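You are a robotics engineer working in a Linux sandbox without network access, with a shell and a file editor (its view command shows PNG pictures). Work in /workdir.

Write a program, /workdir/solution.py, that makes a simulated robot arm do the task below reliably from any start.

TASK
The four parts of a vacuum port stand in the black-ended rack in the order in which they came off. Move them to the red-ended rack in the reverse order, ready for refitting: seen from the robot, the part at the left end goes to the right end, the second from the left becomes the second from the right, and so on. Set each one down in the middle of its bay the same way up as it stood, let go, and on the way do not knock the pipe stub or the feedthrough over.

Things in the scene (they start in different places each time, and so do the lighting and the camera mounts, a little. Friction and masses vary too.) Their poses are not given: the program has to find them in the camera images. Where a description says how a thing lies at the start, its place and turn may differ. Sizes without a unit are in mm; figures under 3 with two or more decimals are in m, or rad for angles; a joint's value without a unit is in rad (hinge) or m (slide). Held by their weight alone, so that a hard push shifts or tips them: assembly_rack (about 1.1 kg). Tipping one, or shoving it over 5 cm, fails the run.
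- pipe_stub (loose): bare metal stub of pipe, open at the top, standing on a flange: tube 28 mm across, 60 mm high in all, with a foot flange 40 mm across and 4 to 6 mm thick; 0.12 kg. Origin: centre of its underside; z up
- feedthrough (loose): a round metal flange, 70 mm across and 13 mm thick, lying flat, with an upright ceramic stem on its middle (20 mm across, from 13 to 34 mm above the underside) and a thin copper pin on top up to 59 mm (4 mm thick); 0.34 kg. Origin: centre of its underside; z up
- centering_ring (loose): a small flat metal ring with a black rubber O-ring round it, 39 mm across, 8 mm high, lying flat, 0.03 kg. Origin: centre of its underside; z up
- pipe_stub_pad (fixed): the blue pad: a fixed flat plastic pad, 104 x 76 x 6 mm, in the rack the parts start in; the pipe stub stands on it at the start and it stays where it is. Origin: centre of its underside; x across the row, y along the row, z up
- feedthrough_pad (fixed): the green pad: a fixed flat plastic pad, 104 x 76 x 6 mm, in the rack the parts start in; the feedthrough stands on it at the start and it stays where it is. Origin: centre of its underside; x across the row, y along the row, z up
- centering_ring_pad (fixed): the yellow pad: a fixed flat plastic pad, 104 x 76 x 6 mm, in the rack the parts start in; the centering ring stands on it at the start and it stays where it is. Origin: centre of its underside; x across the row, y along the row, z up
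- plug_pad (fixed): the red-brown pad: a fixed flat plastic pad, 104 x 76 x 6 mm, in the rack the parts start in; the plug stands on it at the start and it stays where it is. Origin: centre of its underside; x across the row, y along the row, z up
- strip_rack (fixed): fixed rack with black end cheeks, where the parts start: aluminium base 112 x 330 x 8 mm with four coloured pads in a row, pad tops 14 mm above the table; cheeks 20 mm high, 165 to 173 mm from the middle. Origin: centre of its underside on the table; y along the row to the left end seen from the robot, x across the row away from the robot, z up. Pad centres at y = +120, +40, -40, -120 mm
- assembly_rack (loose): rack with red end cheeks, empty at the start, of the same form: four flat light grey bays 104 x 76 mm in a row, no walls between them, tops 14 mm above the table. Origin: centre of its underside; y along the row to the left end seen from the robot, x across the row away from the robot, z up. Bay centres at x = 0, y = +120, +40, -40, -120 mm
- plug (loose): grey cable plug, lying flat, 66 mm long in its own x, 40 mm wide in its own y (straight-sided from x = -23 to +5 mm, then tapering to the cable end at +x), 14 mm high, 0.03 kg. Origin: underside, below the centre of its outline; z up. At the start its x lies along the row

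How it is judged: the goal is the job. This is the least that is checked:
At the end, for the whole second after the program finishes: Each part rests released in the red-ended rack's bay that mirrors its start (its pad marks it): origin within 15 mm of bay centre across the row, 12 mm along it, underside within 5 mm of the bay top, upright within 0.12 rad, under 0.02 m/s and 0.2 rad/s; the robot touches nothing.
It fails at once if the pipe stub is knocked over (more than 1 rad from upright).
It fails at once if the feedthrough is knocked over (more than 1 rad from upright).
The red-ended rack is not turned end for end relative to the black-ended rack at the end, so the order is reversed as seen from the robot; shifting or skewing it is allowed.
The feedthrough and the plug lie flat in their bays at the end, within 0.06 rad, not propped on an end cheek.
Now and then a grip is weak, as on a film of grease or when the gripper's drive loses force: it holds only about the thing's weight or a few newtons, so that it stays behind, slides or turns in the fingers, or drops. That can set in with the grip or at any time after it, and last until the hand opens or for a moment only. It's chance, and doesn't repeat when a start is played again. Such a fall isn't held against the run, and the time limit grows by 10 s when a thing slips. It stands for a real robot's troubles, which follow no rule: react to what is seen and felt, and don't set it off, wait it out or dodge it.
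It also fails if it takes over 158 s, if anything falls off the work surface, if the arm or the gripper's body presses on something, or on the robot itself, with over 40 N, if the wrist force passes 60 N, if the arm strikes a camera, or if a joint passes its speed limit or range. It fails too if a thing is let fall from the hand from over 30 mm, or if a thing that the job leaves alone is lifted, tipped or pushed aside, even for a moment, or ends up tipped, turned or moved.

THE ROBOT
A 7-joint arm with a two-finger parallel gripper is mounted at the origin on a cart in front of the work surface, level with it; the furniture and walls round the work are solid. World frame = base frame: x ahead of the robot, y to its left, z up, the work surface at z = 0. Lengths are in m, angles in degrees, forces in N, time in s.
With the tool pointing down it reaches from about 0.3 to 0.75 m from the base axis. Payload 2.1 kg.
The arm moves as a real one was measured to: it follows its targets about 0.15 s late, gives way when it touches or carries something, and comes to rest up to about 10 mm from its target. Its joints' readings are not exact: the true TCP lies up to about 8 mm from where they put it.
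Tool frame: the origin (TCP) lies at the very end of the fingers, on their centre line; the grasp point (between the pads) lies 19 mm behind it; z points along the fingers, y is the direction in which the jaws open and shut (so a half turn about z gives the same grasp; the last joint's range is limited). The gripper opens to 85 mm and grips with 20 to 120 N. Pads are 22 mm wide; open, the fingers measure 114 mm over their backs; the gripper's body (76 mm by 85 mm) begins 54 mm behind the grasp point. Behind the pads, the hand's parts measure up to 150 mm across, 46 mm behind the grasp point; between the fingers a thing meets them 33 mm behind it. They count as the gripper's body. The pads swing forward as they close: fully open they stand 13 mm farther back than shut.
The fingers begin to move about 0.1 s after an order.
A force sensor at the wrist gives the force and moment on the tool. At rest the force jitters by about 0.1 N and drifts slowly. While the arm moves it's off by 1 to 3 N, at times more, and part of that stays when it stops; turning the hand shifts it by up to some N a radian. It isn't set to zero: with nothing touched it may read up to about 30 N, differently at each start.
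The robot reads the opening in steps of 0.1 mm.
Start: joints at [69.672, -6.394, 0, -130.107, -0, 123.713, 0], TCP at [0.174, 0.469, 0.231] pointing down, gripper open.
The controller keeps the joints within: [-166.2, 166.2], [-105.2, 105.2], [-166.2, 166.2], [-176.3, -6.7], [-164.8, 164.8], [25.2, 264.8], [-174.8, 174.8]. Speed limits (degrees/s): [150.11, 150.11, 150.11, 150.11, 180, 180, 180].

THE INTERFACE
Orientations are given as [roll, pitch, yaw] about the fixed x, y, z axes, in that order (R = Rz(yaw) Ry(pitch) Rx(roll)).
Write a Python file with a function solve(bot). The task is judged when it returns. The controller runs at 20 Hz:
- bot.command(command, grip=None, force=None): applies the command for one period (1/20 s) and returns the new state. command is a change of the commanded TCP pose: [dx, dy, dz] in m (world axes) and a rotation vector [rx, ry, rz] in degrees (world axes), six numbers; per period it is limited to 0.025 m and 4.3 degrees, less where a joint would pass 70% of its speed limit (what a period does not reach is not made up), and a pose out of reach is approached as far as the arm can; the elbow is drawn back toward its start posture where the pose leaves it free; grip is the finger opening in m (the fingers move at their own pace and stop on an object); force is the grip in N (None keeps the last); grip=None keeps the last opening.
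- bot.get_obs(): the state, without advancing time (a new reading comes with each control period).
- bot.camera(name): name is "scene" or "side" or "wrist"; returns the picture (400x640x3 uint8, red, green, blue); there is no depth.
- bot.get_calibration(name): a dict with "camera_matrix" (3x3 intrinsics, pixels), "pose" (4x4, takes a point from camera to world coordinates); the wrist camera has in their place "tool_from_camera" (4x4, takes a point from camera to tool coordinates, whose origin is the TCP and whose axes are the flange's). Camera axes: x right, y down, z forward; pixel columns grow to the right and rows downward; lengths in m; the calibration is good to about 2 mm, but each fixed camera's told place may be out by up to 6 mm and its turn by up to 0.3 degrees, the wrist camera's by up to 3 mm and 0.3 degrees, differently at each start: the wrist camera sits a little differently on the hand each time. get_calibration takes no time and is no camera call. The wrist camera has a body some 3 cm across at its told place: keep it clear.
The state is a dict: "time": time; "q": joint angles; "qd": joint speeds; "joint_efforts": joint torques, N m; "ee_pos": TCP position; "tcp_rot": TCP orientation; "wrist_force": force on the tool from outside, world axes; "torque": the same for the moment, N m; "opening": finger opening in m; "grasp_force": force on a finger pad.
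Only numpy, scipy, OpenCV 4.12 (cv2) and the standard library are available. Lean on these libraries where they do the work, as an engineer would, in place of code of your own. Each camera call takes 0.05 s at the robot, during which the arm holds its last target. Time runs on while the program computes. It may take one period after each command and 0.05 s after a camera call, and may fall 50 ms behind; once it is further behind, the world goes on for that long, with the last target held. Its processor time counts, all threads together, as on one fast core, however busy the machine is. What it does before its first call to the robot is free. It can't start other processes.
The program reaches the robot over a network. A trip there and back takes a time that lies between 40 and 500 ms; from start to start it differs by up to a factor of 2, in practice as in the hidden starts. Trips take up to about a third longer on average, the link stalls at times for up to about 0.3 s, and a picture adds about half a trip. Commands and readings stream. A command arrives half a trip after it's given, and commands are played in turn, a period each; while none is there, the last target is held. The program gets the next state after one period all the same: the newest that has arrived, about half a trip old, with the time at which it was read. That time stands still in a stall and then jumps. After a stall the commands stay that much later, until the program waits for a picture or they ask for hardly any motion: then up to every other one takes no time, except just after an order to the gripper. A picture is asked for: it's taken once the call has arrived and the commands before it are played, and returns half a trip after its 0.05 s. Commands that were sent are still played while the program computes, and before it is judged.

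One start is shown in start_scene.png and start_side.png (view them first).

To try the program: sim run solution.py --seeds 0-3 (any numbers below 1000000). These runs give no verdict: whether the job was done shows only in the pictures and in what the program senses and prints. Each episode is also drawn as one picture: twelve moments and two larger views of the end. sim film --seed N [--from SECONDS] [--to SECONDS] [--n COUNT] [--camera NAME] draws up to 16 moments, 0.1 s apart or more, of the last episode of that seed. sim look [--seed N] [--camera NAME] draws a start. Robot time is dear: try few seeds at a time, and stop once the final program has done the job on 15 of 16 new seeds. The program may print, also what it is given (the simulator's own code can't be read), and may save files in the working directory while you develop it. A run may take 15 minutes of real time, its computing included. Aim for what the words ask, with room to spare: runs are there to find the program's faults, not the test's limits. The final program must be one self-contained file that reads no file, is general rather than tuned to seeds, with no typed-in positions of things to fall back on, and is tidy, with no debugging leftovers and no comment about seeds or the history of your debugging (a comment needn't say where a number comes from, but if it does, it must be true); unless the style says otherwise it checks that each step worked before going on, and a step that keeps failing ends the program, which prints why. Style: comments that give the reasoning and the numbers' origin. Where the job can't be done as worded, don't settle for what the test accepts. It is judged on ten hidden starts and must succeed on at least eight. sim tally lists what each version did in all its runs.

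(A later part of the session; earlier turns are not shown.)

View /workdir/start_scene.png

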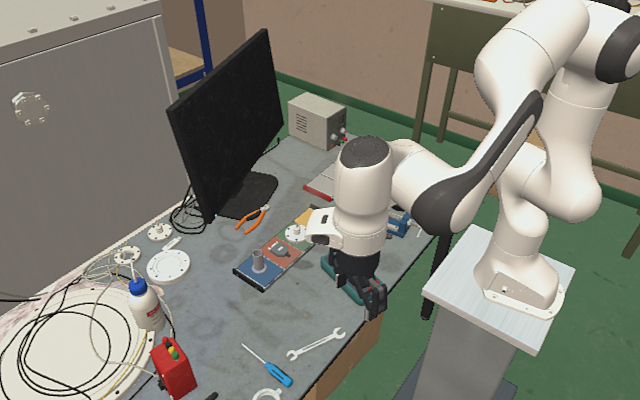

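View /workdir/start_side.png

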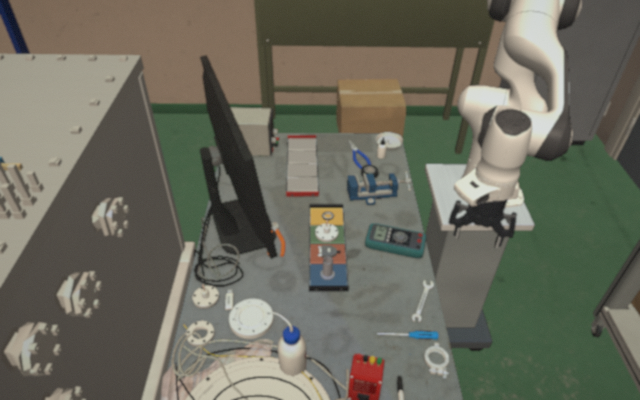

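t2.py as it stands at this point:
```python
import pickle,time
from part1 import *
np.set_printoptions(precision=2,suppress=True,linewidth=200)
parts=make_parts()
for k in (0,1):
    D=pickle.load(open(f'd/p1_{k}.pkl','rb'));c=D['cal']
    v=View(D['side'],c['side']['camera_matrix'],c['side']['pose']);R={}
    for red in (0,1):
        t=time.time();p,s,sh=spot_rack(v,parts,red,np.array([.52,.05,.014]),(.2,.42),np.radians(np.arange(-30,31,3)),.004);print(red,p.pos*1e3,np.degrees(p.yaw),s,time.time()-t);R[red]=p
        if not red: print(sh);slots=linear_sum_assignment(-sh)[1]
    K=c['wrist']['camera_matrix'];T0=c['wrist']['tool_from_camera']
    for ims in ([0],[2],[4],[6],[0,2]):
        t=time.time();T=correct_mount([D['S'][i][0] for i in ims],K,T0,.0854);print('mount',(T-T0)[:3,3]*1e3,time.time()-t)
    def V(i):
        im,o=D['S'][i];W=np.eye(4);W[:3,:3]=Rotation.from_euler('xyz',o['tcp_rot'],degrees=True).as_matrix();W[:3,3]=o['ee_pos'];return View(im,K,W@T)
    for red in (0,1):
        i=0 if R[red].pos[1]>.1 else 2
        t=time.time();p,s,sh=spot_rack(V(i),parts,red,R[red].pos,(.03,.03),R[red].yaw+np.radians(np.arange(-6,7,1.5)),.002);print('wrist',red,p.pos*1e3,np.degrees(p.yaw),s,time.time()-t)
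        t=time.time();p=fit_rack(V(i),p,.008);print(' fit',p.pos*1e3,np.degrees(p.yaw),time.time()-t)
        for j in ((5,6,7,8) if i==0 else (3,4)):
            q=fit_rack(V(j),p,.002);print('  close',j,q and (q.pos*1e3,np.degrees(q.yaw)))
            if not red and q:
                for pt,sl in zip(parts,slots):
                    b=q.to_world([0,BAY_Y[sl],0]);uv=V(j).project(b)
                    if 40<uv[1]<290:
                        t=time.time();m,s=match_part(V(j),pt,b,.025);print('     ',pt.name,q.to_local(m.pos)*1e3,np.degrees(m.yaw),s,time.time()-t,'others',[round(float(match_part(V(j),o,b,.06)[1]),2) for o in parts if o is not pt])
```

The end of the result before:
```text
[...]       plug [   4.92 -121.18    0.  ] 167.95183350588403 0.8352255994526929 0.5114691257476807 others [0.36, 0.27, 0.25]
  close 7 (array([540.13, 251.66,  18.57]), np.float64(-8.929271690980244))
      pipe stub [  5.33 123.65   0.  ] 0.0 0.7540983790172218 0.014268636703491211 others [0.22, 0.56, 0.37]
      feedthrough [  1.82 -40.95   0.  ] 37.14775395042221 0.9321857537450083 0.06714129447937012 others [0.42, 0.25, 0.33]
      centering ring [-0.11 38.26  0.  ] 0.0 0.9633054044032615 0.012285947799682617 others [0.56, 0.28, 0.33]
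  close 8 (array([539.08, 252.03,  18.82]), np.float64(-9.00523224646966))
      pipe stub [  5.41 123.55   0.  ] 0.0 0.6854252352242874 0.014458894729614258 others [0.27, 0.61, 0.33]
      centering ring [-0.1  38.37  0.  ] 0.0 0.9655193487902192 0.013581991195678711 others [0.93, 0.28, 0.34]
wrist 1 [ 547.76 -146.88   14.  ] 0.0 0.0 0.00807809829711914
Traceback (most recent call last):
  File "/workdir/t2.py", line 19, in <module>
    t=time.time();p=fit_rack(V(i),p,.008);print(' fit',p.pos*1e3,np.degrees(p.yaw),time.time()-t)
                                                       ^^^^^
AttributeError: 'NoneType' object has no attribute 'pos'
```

```bash
cd /workdir; sed -i 's/t=time.time();p=fit_rack(V(i),p,.008)/p=p if s>.2 else R[red];t=time.time();p=fit_rack(V(i),p,.008)/' t2.py; sed -i 's/print(. fit.,p.pos.*/print(" fit",p and (p.pos*1e3,np.degrees(p.yaw)));p=p or R[red]/' t2.py; OMP_NUM_THREADS=1 python3 t2.py | tail -n +26
```

```text
      pipe stub [  5.41 123.55   0.  ] 0.0 0.6854252352242874 0.01283717155456543 others [0.27, 0.61, 0.33]
      centering ring [-0.1  38.37  0.  ] 0.0 0.9655193487902192 0.015330314636230469 others [0.93, 0.28, 0.34]
wrist 1 [ 547.76 -146.88   14.  ] 0.0 0.0 0.007346391677856445
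 fit None
  close 3 None
  close 4 None
0 [ 586.06 -141.72   14.  ] -3.0000000000000004 0.60558826 0.0671539306640625
[[0.   0.   0.   0.58]
 [0.   0.   0.32 0.  ]
 [0.96 0.01 0.07 0.  ]
 [0.   0.75 0.   0.07]]
1 [523.93 355.26  14.  ] -6.000000000000001 0.7532071 0.016098499298095703
mount [4.15 1.7  0.05] 0.06400322914123535
mount [ 4.35  1.9  -0.15] 0.05421876907348633
mount [ 3.95  1.7  -0.95] 0.059729814529418945
mount [ 4.15  1.7  -1.15] 0.05164337158203125
mount [4.15 1.7  0.05] 0.05598783493041992
wrist 0 [ 587.42 -149.85   14.  ] -4.5 0.60431534 0.013611555099487305
 fit (array([ 587.93, -151.08,   17.05]), np.float64(-4.4520391127086505))
  close 3 (array([ 589.07, -148.9 ,   15.98]), np.float64(-4.244960993269528))
      pipe stub [  -3.93 -116.72    0.  ] 0.0 0.7181567133005713 0.015040874481201172 others [0.32, 0.64, 0.34]
      feedthrough [  2.21 -43.3    0.  ] 3.9226721776429803 0.9002333941961522 0.06140422821044922 others [0.32, 0.3, 0.34]
  close 4 (array([ 587.75, -148.49,   17.81]), np.float64(-4.288530014989985))
      centering ring [ -3.9  118.78   0.  ] 0.0 0.9581195006005709 0.013685464859008789 others [0.62, 0.28, 0.34]
      plug [-4.59 41.93  0.  ] 180.79362800354656 0.8512553628764279 0.5034632682800293 others [0.39, 0.26, 0.33]
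wrist 1 [531.83 354.01  14.  ] -9.0 0.37443078 0.0075571537017822266
 fit (array([531.98, 354.16,  17.49]), np.float64(-8.72923218218028))
  close 5 (array([532.42, 354.8 ,  14.68]), np.float64(-8.332313564588642))
  close 6 (array([531.77, 355.03,  16.43]), np.float64(-8.540538359370291))
  close 7 (array([530.8 , 355.09,  17.51]), np.float64(-8.600693798675936))
  close 8 (array([529.55, 355.53,  18.42]), np.float64(-8.642373382526918))
```

```bash
cd /workdir; sed -i 's/p=p if s>.2 else R\[red\]/p=p if s>.2 else Pose(R[red].pos+[.007,-.011,0],R[red].yaw)/' t2.py; OMP_NUM_THREADS=1 python3 t2.py | sed -n 28,31p
```

```text
wrist 1 [ 547.76 -146.88   14.  ] 0.0 0.0 0.007040262222290039
 fit (array([ 585.77, -137.12,   18.06]), np.float64(3.364275909768225))
  close 3 (array([ 586.02, -135.09,   16.94]), np.float64(3.581569226551283))
  close 4 (array([ 585.27, -134.58,   18.31]), np.float64(3.499538349956815))
```

```bash
cd /workdir; cat > part2.py <<'E'


# ---------------------------------------------------------------- the arm

PERIOD = 0.05
FULL_OPEN = 85 * MM
GRIP_FORCE = 50.0
BUMP_FORCE = 12.0   # well over the 1 to 3 N that motion puts on the sensor
TOUCH_FORCE = 2.5   # while creeping the sensor is quiet to a few tenths of a newton


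class Mishap(Exception):
    """This try at a part went wrong; another may work."""


class Arm:
    """Straight moves with the hand pointing down.

    Joint friction leaves the arm several mm and a degree or two off its target, so
    the error that the readings show is summed into a bias on the commanded pose."""

    def __init__(self, bot):
        self.bot = bot
        self.state = bot.get_obs()
        self.goal = Pose(self.pos, np.radians(self.state["tcp_rot"][2]))
        self.sent_pos, self.sent_rot = self.pos, self.rot
        self.bias, self.turn_bias = np.zeros(3), np.zeros(3)
        self.past_goals = deque([self.goal] * 30, maxlen=30)
        self.lag = 0.4          # from an order to its reading; measured on long moves
        self.held_width = None  # the opening on the part in hand
        calibration = bot.get_calibration("wrist")
        self.intrinsics = np.array(calibration["camera_matrix"])
        self.mount = np.array(calibration["tool_from_camera"])

    @property
    def pos(self):
        return np.array(self.state["ee_pos"])

    @property
    def rot(self):
        return Rotation.from_euler("xyz", self.state["tcp_rot"], degrees=True)

    @property
    def force(self):
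        return np.array(self.state["wrist_force"])

    @property
    def pose(self):
        x_axis = self.rot.apply([1, 0, 0])
        return Pose(self.pos, np.arctan2(x_axis[1], x_axis[0]))

    @staticmethod
    def pointing_down(yaw):
        return Rotation.from_euler("xyz", [np.pi, 0, yaw])

    def step(self, correct=True, grip=None):
        """One control period toward the goal."""
        pos = self.goal.pos + self.bias
        rot = Rotation.from_rotvec(self.turn_bias) * self.pointing_down(self.goal.yaw)
        change = np.r_[pos - self.sent_pos, (rot * self.sent_rot.inv()).as_rotvec(degrees=True)]
        self.sent_pos, self.sent_rot = pos, rot
        before = self.state["time"]
        self.state = self.bot.command(change, grip=grip, force=None if grip is None else GRIP_FORCE)
        self.past_goals.append(self.goal)
        if correct and self.state["time"] > before:
            self.update_bias()
        if self.held_width and self.state["opening"] < self.held_width - 4 * MM:
            self.held_width = None
            raise Mishap("it slipped out of the fingers")

    def update_bias(self):
        delay = round(self.lag / PERIOD)
        due, older = self.past_goals[-1 - delay], self.past_goals[-4 - delay]
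        error = due.pos - self.pos
        turn_error = (self.pointing_down(due.yaw) * self.rot.inv()).as_rotvec()
        # Along the motion the error is mostly delay, which must not be summed.
        travel = self.goal.pos - older.pos
        if np.linalg.norm(travel) > 3 * MM:
            error -= travel * (error @ travel) / (travel @ travel)
        if abs(self.goal.yaw - older.yaw) > 0.02:
            turn_error[2] = 0
        gain = 0.55 * PERIOD / self.lag  # a delayed integrator rings from about 0.7 up
        self.bias = np.clip(self.bias + gain * error.clip(-5 * MM, 5 * MM), -15 * MM, 15 * MM)
        self.turn_bias = np.clip(self.turn_bias + 0.7 * gain * turn_error, -0.05, 0.05)

    def wait(self, seconds, correct=True):
        for _ in range(round(seconds / PERIOD)):
            self.step(correct)

    def halt(self):
        """Make the place that the arm has reached its goal."""
        self.goal = Pose(self.pos, self.goal.yaw)
        self.past_goals.extend([self.goal] * len(self.past_goals))

    def move(self, pos, yaw=None, speed=0.3, stop_force=BUMP_FORCE):
        """Go there along a line with a cosine ramp that peaks at `speed`."""
        start, rest_force = self.goal, self.force
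        way = np.asarray(pos) - start.pos
        swing = 0.0 if yaw is None else yaw - start.yaw
        length = np.linalg.norm(way)
        # Peaks of 1.2 m/s2 and 75 degrees/s; the latter is within the 86 allowed.
        seconds = max(np.pi / 2 * length / speed, np.pi * np.sqrt(length / 2 / 1.2),
                      np.pi / 2 * abs(swing) / np.radians(75), 0.2)
        count = int(np.ceil(seconds / PERIOD))
        for i in range(1, count + 1):
            share = (1 - np.cos(np.pi * i / count)) / 2
            self.goal = Pose(start.pos + share * way, start.yaw + share * swing)
            self.step()
            if i == int(0.6 * count) and length > 0.2:
                behind = (self.goal.pos - self.pos) @ way / length
                self.lag = np.clip((self.lag + behind / (np.pi / 2 * length / seconds)) / 2, 0.2, 1.0)
            if np.linalg.norm(self.force - rest_force) > stop_force + 3 * abs(swing):
                self.halt()
                raise Mishap("the hand met something on its way")

    def move_z(self, z, speed=0.15, **options):
        self.move(np.r_[self.goal.pos[:2], z], speed=speed, **options)

    def settle(self, tolerance, patience=1.5):
        """Wait until the arm is near its goal and nearly still."""
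        self.wait(self.lag)
        for _ in range(round(patience / PERIOD)):
            if (np.linalg.norm(self.pos - self.goal.pos) < tolerance
                    and np.abs(self.state["qd"]).max() < 2.5):
                break
            self.step()

    def creep_down(self, z):
        """Sink until the reading is at `z` or the wrist feels support. Returns whether it did."""
        rest_force = self.force
        speed = min(0.02, 6 * MM / self.lag)  # at about 1 N/mm, the delay costs some 6 N
        while self.goal.pos[2] > z - 15 * MM:
            push = self.force[2] - rest_force[2]
            if push > TOUCH_FORCE:
                return True
            if self.pos[2] < z + 0.3 * MM:
                break
            rate = np.clip(0.6 * (self.pos[2] - z) / self.lag, 3 * MM, speed)
            self.goal = Pose(self.goal.pos - rate * PERIOD * UP, self.goal.yaw)
            self.step(correct=push < 1.0)
        return False

    def set_fingers(self, opening):
        """Move the fingers and wait until they have stopped. The bias is held, as
        it would fight whatever the hand rests on."""
        self.held_width = None
        self.step(False, grip=opening)
        self.wait(self.lag, False)
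        recent = deque(maxlen=4)
        for _ in range(60):
            before = self.state["time"]
            self.step(False)
            if self.state["time"] > before:
                recent.append(self.state["opening"])
            if len(recent) == recent.maxlen and np.ptp(recent) < 0.3 * MM:
                break
        return self.state["opening"]

    def snapshot(self):
        """A wrist picture and the tool pose at which it was taken."""
        image = self.bot.camera("wrist")
        self.state = self.bot.get_obs()
        tool = np.eye(4)
        tool[:3, :3], tool[:3, 3] = self.rot.as_matrix(), self.pos
        return image, tool

    def look(self):
        image, tool = self.snapshot()
        return View(image, self.intrinsics, tool @ self.mount)


# ---------------------------------------------------------------- the job

ACROSS = np.pi / 2     # hand's turn from a rack's for jaws that shut across the row
SURVEY_Z = 0.22        # from here the wrist camera takes in a whole rack
HOVER = 88 * MM        # TCP over the bays: clear of the tallest part by 28 mm
CARRY_GAP = 14 * MM    # under a carried part
GOOD_MATCH = 0.5
CENTRED = 5 * MM       # a part farther from the middle of its bay is set again
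TRIES = 6


class Job:
    def __init__(self, bot):
        self.bot = bot
        self.arm = Arm(bot)
        self.parts = make_parts()
        self.racks = {}

    # -- finding things

    def survey(self):
        """Find both racks, the order of the pads and the parts on them."""
        calibration = self.bot.get_calibration("side")
        side = View(self.bot.camera("side"), np.array(calibration["camera_matrix"]),
                    np.array(calibration["pose"]))
        for name in ("black", "red"):
            # Anywhere ahead within the arm's reach, with the row from left to right.
            self.racks[name], score, _ = spot_rack(
                side, self.parts, name == "red", np.array([0.52, 0.0, BAY_TOP]), (0.2, 0.55),
                np.radians(np.arange(-36, 37, 3)), 4 * MM)
            if score < 0.2:
                raise Failure(f"the side camera does not show the {name}-ended rack")

        # Nearer rack first. The pictures serve to correct the mount before they are used.
        shots = {}
        for name in sorted(self.racks, key=lambda n: np.linalg.norm(self.racks[n].pos - self.arm.pos)):
            self.go_over_rack(name)
            shots[name] = self.arm.snapshot()
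        mount = correct_mount([image for image, _ in shots.values()], self.arm.intrinsics,
                              self.arm.mount, self.arm.state["opening"])
        if mount is None:
            raise Failure("the wrist camera does not show the fingers where they should be")
        self.arm.mount = mount
        for name, (image, tool) in shots.items():
            view = View(image, self.arm.intrinsics, tool @ mount)
            for _ in range(3):
                if self.measure_rack(name, view):
                    break
                self.go_over_rack(name)
                view = self.arm.look()
            else:
                raise Failure(f"the wrist camera cannot make out the {name}-ended rack")

    def go_over_rack(self, name):
        # The camera looks along the row at a slant; 35 mm off centre it sees both cheeks.
        rack = self.racks[name]
        self.arm.move(np.r_[rack.to_world([0, -35 * MM, 0])[:2], SURVEY_Z], rack.yaw + ACROSS, 0.4)
        self.arm.settle(5 * MM)

    def measure_rack(self, name, view):
        rough = self.racks[name]
        rough, score, shares = spot_rack(view, self.parts, name == "red", rough.pos, (0.03, 0.03),
                                         rough.yaw + np.radians(np.arange(-6, 6.1, 1.5)), 2 * MM)
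        rack = fit_rack(view, rough, 8 * MM) if score > 0.15 else None
        if rack is None:
            return False
        self.racks[name] = rack
        if name == "black":
            for part, slot in zip(self.parts, linear_sum_assignment(-shares)[1]):
                part.slot = slot
                part.pose = Pose(rack.to_world([0, BAY_Y[slot], 0]), rack.yaw)
        return True

    def refit_racks(self, view):
        """Measure again whichever rack the hand is over."""
        for name, rack in self.racks.items():
            if np.all(np.abs(rack.to_local(self.arm.pos)[:2]) < (0.1, 0.19)):
                self.racks[name] = fit_rack(view, rack, 3 * MM) or rack

    def others(self, part):
        return [p for p in self.parts if p is not part]

    def bay_of(self, part):
        return self.racks["red"].to_world([0, -BAY_Y[part.slot], 0])

    def support(self, point):
        """The point of the rack or bench that lies under `point`."""
        rack = min(self.racks.values(), key=lambda r: np.linalg.norm(r.pos[:2] - point[:2]))
        on_rack = np.all(np.abs(rack.to_local(point)[:2]) < (56 * MM, 173 * MM))
        return np.r_[point[:2], rack.pos[2] - (0 if on_rack else BAY_TOP)]

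    def heights(self, points, part):
        """Top of the racks and of the parts other than `part` at these places."""
        top = np.zeros(len(points))
        for rack in self.racks.values():
            x, y, _ = np.abs(rack.to_local(points)).T
            rise = np.where(y > 163 * MM, CHEEK_TOP - BAY_TOP, 0)
            top = np.maximum(top, np.where((x < 58 * MM) & (y < 175 * MM), rack.pos[2] + rise, 0))
        for other in self.others(part):
            inside = np.linalg.norm(points[:, :2] - other.pose.pos[:2], axis=1) < other.radius
            top = np.maximum(top, np.where(inside, other.pose.pos[2] + other.height, 0))
        return top

    def hover(self, point, yaw):
        """Bring the hand over `point`, above everything in the racks."""
        z = max(rack.pos[2] for rack in self.racks.values()) + HOVER
        if self.arm.goal.pos[2] < z - 10 * MM:
            self.arm.move_z(z)
        self.arm.move(np.r_[point[:2], z], yaw, 0.35)
        self.arm.settle(4 * MM)

    def sight(self, part, reach=20 * MM):
        """Look for the part close to where it was last seen; returns whether it is there."""
        view = self.arm.look()
        self.refit_racks(view)
        pose, score = match_part(view, part, self.support(part.pose.pos), reach, self.others(part))
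        if score > GOOD_MATCH:
            part.pose = pose
        return score > GOOD_MATCH

    def search(self, part):
        """Find a dropped part: about the place where it was lost, then over each rack."""
        lost = part.pose.pos
        spots = [lost] + [r.to_world([0, y, 0]) for r in self.racks.values() for y in (-0.09, 0.09)]
        yaw = self.racks["red"].yaw + ACROSS
        for spot in sorted(spots, key=lambda s: np.linalg.norm(s - lost)):
            # With the camera straight above, the unknown height of the part hardly matters.
            self.hover(self.arm.goal.pos, None)
            self.arm.move(np.r_[(spot - turn(yaw) @ self.arm.mount[:3, 3] * 0.6)[:2], 0.16], yaw)
            self.arm.settle(5 * MM)
            view = self.arm.look()
            level = self.support(spot)
            pose, score = match_part(view, part, level, 0.12, self.others(part))
            if score > GOOD_MATCH - 0.1:
                pose, score = match_part(view, part, self.support(pose.pos), 12 * MM, self.others(part))
            if score > GOOD_MATCH:
                part.pose = pose
                return
        raise Failure(f"the {part.name} is not to be found upright on or near the racks")

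    # -- handling

    def jaw_opening(self, part):
        return part.grip_width + (30 if part.height > 20 * MM else 22) * MM

    def grip_pose(self, part):
        """TCP pose for the grip. The jaws shut across the row, where there are no
        neighbours, unless the part's shape or something in the way asks otherwise."""
        point = part.pose.to_world([part.grip_x, 0, part.grip_height - finger_setback(part.grip_width)])
        rack = min(self.racks.values(), key=lambda r: np.linalg.norm(r.pos - point))
        if part.period == 2 * np.pi:
            # Of the two equal grips, the one from -40 to 140 degrees suits the last joint.
            return Pose(point, (part.pose.yaw + np.radians(40)) % np.pi - np.radians(40))
        half = self.jaw_opening(part) / 2
        x, y = (a.ravel() for a in np.meshgrid(np.linspace(-0.015, 0.015, 5),
                                               np.linspace(-half - 0.035, half + 0.035, 41)))
        # The fingers' backs slope out from the tips to the knuckles, 65 mm up.
        underside = np.interp(np.abs(y), (half + 0.012, half + 0.035), (0, 0.065))

        def overlap(pose):
            hand = pose.to_world(np.c_[x, y, underside])
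            return np.maximum(self.heights(hand, part) - hand[:, 2], 0).sum()

        return min((Pose(point, rack.yaw + ACROSS + np.radians(a))
                    for a in (0, -20, 20, -45, 45, -70, -90, -110)), key=overlap)

    def pick(self, part):
        """Grip the part and return its pose in the frame of the hand."""
        arm = self.arm
        self.hover(part.pose.pos, self.racks["black"].yaw + ACROSS)
        if not self.sight(part):
            self.search(part)
            self.hover(part.pose.pos, None)
            if not self.sight(part):
                raise Mishap("it is not where it seemed to be")
        grip = self.grip_pose(part)
        if abs(grip.yaw - arm.goal.yaw) > np.radians(30):
            self.hover(grip.pos, grip.yaw)
            if not self.sight(part):
                raise Mishap("it is not where it seemed to be")
            grip = Pose(self.grip_pose(part).pos, grip.yaw)
        arm.step(grip=self.jaw_opening(part))
        arm.move(np.r_[grip.pos[:2], arm.goal.pos[2] - 10 * MM], grip.yaw)
        arm.move_z(grip.pos[2] + 8 * MM, 0.1)
        arm.settle(np.inf)
        if arm.creep_down(grip.pos[2]):
            # The tips met something: leave room for their swing forward as they shut.
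            arm.halt()
            arm.move_z(arm.pos[2] + 4 * MM)
        arm.halt_z()
        width = arm.set_fingers(0.0)
        if abs(width - part.grip_width) > 4 * MM:
            raise Mishap(f"the fingers shut to {width / MM:.0f} mm")
        arm.held_width = width
        hand = arm.pose
        held = hand.to_local(part.pose.pos)
        held[1] = 0  # the jaws have centred it
        return Pose(held, part.pose.yaw - hand.yaw)

    def still_held(self, part, held, view):
        """Whether the picture shows the part where the grip left it."""
        expected = self.arm.pose.to_world(held.pos)
        pose, score = match_part(view, part, expected, 8 * MM)
        return score > 0.3 and np.linalg.norm(pose.pos - expected) < 4 * MM

    def carry_height(self, part, start, end):
        """The lowest level of the part's underside that clears what lies on the way."""
        reach = max(part.radius, part.grip_width / 2 + 20 * MM) + 4 * MM
        ring = np.c_[np.vstack([circle(r * reach) for r in (0.4, 0.7, 1)]), np.zeros(147)]
        points = (np.linspace(start, end, 60)[:, None] + ring).reshape(-1, 3)
        return max(self.heights(points, part).max(), start[2], end[2]) + CARRY_GAP

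    def set_down(self, z):
        """Lower the part until it stands, expected with the TCP at `z`, and let go."""
        arm = self.arm
        if arm.goal.pos[2] > z + 8 * MM:
            arm.move_z(z + 8 * MM, 0.1)
        arm.settle(np.inf)
        if not arm.creep_down(z - 20 * MM):
            raise Mishap("nothing was felt under it")

    def let_go(self, part):
        arm = self.arm
        arm.set_fingers(self.jaw_opening(part))
        arm.halt()

    def transfer(self, part):
        arm = self.arm
        held = self.pick(part)
        start = part.pose.pos
        try:
            yaw = self.racks["red"].yaw + ACROSS
            level = self.carry_height(part, start, self.bay_of(part))
            arm.move_z(level - held.pos[2])
            arm.wait(arm.lag)
            if not self.still_held(part, held, arm.look()):
                self.set_down(start[2] - held.pos[2])
                raise Mishap("it slid in the fingers")
            arm.move(np.r_[self.bay_of(part)[:2], level] - turn(yaw) @ held.pos, yaw)
            arm.settle(4 * MM)
            self.refit_racks(arm.look())
            goal = self.bay_of(part) - turn(yaw) @ held.pos
            arm.move(np.r_[goal[:2], arm.goal.pos[2]])
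            self.set_down(goal[2])
        finally:
            part.pose = Pose(self.support(arm.pose.to_world(held.pos)), arm.pose.yaw + held.yaw)

    def off_centre(self, part):
        return np.linalg.norm((part.pose.pos - self.bay_of(part))[:2])

    def deliver(self, part):
        """Bring the part to the middle of its bay, and see that it stands there."""
        for _ in range(TRIES):
            try:
                try:
                    self.transfer(part)
                finally:
                    self.let_go(part)
                    self.arm.move_z(max(self.arm.goal.pos[2], self.racks["red"].pos[2] + HOVER),
                                    stop_force=3 * BUMP_FORCE)
                    self.arm.step(grip=FULL_OPEN)
                self.arm.settle(np.inf)
                if not self.sight(part):
                    raise Mishap("it is not to be seen in its bay")
                if self.off_centre(part) > CENTRED:
                    raise Mishap(f"it stands {self.off_centre(part) / MM:.0f} mm off centre")
                print(f"{part.name}: in its bay, {self.off_centre(part) / MM:.1f} mm from the middle")
                return
            except Mishap as mishap:
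                print(f"{part.name}: {mishap}")
        raise Failure(f"the {part.name} is not in its bay after {TRIES} tries")

    def run(self):
        self.survey()
        for part in self.parts:
            self.deliver(part)


def solve(bot):
    try:
        Job(bot).run()
    except (Failure, Mishap) as reason:
        print(f"Stopped: {reason}")
E
python3 - <<'E'
s=open('/workdir/part2.py').read()
s=s.replace('''        arm.halt_z()
''','')
open('/workdir/part2.py','w').write(s)
E
cat part1.py part2.py > solution.py
cat > tail.py <<'E'


# ---- development wrapper
import pickle, os, time as _t
_solve=solve
class _Proxy:
    def __init__(s,b): s.b=b;s.L=[];s.I=[];s.E=[];s.job=None
    def command(s,c,grip=None,force=None):
        o=s.b.command(c,grip=grip,force=force);a=s.job.arm;s.L.append((o,a.goal.pos.copy(),a.goal.yaw,a.bias.copy(),grip,a.lag));return o
    def get_obs(s):return s.b.get_obs()
    def get_calibration(s,n):return s.b.get_calibration(n)
    def camera(s,n):
        im=s.b.camera(n);s.I.append((n,im,s.b.get_obs()));return im
def solve(bot):
    np.set_printoptions(precision=1,suppress=True)
    px=_Proxy(bot);G=globals();_p=__import__('builtins').print
    def ev(*a):
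        px.E.append(f"{bot.get_obs()['time']:6.1f} [{len(px.I)-1}] "+' '.join(map(str,a)))
    def pr(*a):
        ev('>>',*a);_p(f"{bot.get_obs()['time']:6.1f}",*a)
    G['print']=pr
    keep={k:G[k] for k in('match_part','fit_rack','correct_mount','spot_rack')};km=(Job.__init__,Arm.creep_down,Arm.set_fingers)
    def mp(v,part,near,reach,*a,**k):
        p,s=keep['match_part'](v,part,near,reach,*a,**k);ev('match',part.name,f'{s:.2f}','reach',reach,'at',p.pos*1e3,'d',(p.pos-near)*1e3,round(np.degrees(p.yaw),1));return p,s
    def fr(v,g,t):
        p=keep['fit_rack'](v,g,t);ev('rack',p and f'{p.pos*1e3} {np.degrees(p.yaw):.1f} d {(p.pos-g.pos)*1e3}');return p
    def cm(i,K,T,o):
        r=keep['correct_mount'](i,K,T,o);ev('mount',None if r is None else (r-T)[:3,3]*1e3);return r
    def sr(*a):
        r=keep['spot_rack'](*a);ev('spot',r[0].pos*1e3,round(np.degrees(r[0].yaw),1),f'{r[1]:.2f}');return r
    G.update(match_part=mp,fit_rack=fr,correct_mount=cm,spot_rack=sr)
    def ini(s,b):km[0](s,b);px.job=s
    def cd(s,z,*a,**k):
        r=km[1](s,z,*a,**k);ev('creep',r,f'z-target {(s.pos[2]-z)*1e3:.1f}','xy err',(s.pos-s.goal.pos)[:2]*1e3,'rot',s.state['tcp_rot'],f'lag {s.lag:.2f}');return r
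    def sf(s,o,*a,**k):
        r=km[2](s,o,*a,**k);ev('fingers',f'{r*1e3:.1f}',s.pos*1e3,f"gf {s.state['grasp_force']:.0f}");return r
    Job.__init__,Arm.creep_down,Arm.set_fingers=ini,cd,sf
    try:_solve(px)
    except Exception:
        import traceback;_p(traceback.format_exc())
    finally:
        G.update(keep);Job.__init__,Arm.creep_down,Arm.set_fingers=km
        nm=f"d/r{int(_t.time()*10)%10000000}_{os.getpid()}"
        pickle.dump(dict(L=px.L,I=px.I,cal={n:bot.get_calibration(n) for n in('side','wrist','scene')},mount=px.job.arm.mount),open(nm+'.pkl','wb'))
        open(nm+'.txt','w').write('\n'.join(px.E)+'\n');_p('log',nm,'slots',[int(p.slot) for p in px.job.parts if p.slot is not None])
E
cat solution.py tail.py > dev.py; sim run dev.py --seeds 0; cat $(ls -t d/r*.txt|head -1)
```

```text
seed 0: ran (75.48 s, 1.13 s of it while the program computed)
  peaks (forces smoothed over 0.04 s; joint_speed as a share of its limit): {'wrist_N': 21.96, 'joint_speed': 0.45}
  printed:
      26.1 pipe stub: in its bay, 0.6 mm from the middle
      40.1 feedthrough: in its bay, 3.8 mm from the middle
      55.7 centering ring: in its bay, 1.4 mm from the middle
      74.1 plug: in its bay, 2.6 mm from the middle
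    log d/r2211266_1268 slots [0, 2, 1, 3]
seed 0 drawn, picture: /workdir/pics/film_4_0.png
1 run
   0.1 [0] spot [533.  261.2  14. ] -9.0 0.58
   0.2 [0] spot [ 574.2 -117.3   14. ] 3.0 0.69
   7.4 [2] mount [0.4 2.  1.8]
   7.4 [2] spot [543.3 249.4  14. ] -9.0 0.67
   7.4 [2] rack [542.3 249.   19.2] -9.0 d [-1.  -0.5  5.2]
   7.4 [2] spot [ 585.2 -136.8   14. ] 3.0 0.75
   7.4 [2] rack [ 585.2 -136.8   17.9] 3.2 d [-0.1 -0.1  3.9]
  11.5 [3] rack [539.1 252.2  18.5] -9.1 d [-3.2  3.2 -0.6]
  11.5 [3] match pipe stub 0.69 reach 0.02 at [564.  373.3  18.5] d [2.9 5.8 0. ] 0.0
  13.8 [3] creep False z-target 0.0 xy err [-0.1 -0.2] rot [180.   -0.   80.8] lag 0.25
  14.4 [3] fingers 26.9 [564.8 374.1  35.2] gf 49
  15.7 [4] match pipe stub 0.60 reach 0.008 at [568.5 373.6  88.8] d [0.4 0.9 0. ] 0.0
  20.6 [5] rack [ 585.  -136.1   18.8] 3.6 d [-0.2  0.7  0.9]
  23.3 [5] creep True z-target 19.4 xy err [0.3 0.1] rot [-180.     0.    93.2] lag 0.24
  24.0 [5] fingers 58.0 [ 594.9 -255.9   27.2] gf 0
  26.1 [6] rack [ 584.7 -135.5   15.8] 3.3 d [-0.3  0.6 -3. ]
  26.1 [6] match pipe stub 0.51 reach 0.02 at [ 592.2 -255.5   15.8] d [-0.6  0.3  0. ] 0.0
  26.1 [6] >> pipe stub: in its bay, 0.6 mm from the middle
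  29.2 [7] rack [542.2 250.2  18. ] -8.9 d [ 3.2 -2.  -0.6]
  29.2 [7] match feedthrough 0.91 reach 0.02 at [537.7 209.6  18. ] d [1.7 0.1 0. ] 37.3
  31.6 [7] creep False z-target 0.3 xy err [0.9 0.5] rot [-179.9   -0.    81.2] lag 0.29
  32.4 [7] fingers 18.1 [539.2 211.4  32. ] gf 50
  33.4 [8] match feedthrough 0.42 reach 0.008 at [545.1 209.1  38.9] d [ 0.3 -0.4  0. ] 36.3
  36.1 [9] rack [ 585.8 -134.    17.7] 3.4 d [1.  1.5 1.9]
  37.8 [9] creep True z-target 26.0 xy err [-1.4  0.5] rot [-179.2   -0.5   93.6] lag 0.24
  38.4 [9] fingers 50.0 [587.2 -92.5  28.6] gf 3
  40.1 [10] rack [ 584.4 -135.1   18. ] 3.3 d [-1.4 -1.2  0.3]
  40.1 [10] match feedthrough 0.87 reach 0.02 at [585.4 -93.4  18. ] d [3.4 0.2 0. ] 49.1
  40.1 [10] >> feedthrough: in its bay, 3.8 mm from the middle
  42.8 [11] rack [540.5 250.9  18.3] -8.9 d [-1.7  0.7  0.3]
  42.8 [11] match centering ring 0.96 reach 0.02 at [546.3 288.8  18.3] d [-2.2  0.3  0. ] 0.0
  45.4 [11] creep False z-target 0.1 xy err [-0.8 -0.6] rot [180.   -0.   80.9] lag 0.23
  46.0 [11] fingers 35.5 [551.5 288.9  18.2] gf 54
  47.4 [12] match centering ring 0.88 reach 0.008 at [543.7 289.   84.9] d [0.6 2.6 0. ] 0.0
  51.1 [13] rack [ 585.3 -135.2   18. ] 3.4 d [ 0.9 -0.   0. ]
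  53.5 [13] creep True z-target 20.4 xy err [-0.3  0.1] rot [179.9   0.1  93.3] lag 0.23
  54.1 [13] fingers 61.0 [ 587.2 -174.5   14.1] gf 0
  55.7 [14] rack [ 584.9 -136.    18.1] 3.3 d [-0.4 -0.8  0.1]
  55.7 [14] match centering ring 0.95 reach 0.02 at [ 586.9 -174.6   18.1] d [-0.4  0.4  0. ] 0.0
  55.7 [14] >> centering ring: in its bay, 1.4 mm from the middle
  58.4 [15] rack [543.  250.3  17. ] -8.7 d [ 2.5 -0.6 -1.3]
  58.7 [15] match plug 0.81 reach 0.02 at [529.3 129.4  17. ] d [ 5.8 -1.1  0. ] 168.2
  61.3 [16] rack [543.  248.2  16.4] -8.9 d [ 0.  -2.1 -0.6]
  61.5 [16] match plug 0.85 reach 0.02 at [528.7 127.5  16.4] d [-0.6 -1.9  0. ] 167.2
  64.1 [16] creep False z-target -0.2 xy err [-1.9  0.1] rot [-179.8   -0.   -12.3] lag 0.22
  64.7 [16] fingers 38.7 [535.1 124.1  17.3] gf 53
  66.2 [17] match plug 0.86 reach 0.008 at [529.4 132.3  86.2] d [-0.1 -0.3  0. ] 167.6
  69.1 [18] rack [ 585.  -133.8   18.8] 3.5 d [0.1 2.2 0.7]
  71.6 [18] creep True z-target 18.1 xy err [ 0.2 -0.4] rot [180.    0.1  93.4] lag 0.22
  72.2 [18] fingers 62.0 [577.   -7.6  13.6] gf 1
  73.8 [19] rack [ 584.4 -133.5   18.6] 3.3 d [-0.6  0.3 -0.2]
  74.1 [19] match plug 0.85 reach 0.02 at [578.3 -16.1  18.6] d [ 0.4 -1.7  0. ] 272.8
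  74.1 [19] >> plug: in its bay, 2.6 mm from the middle
```

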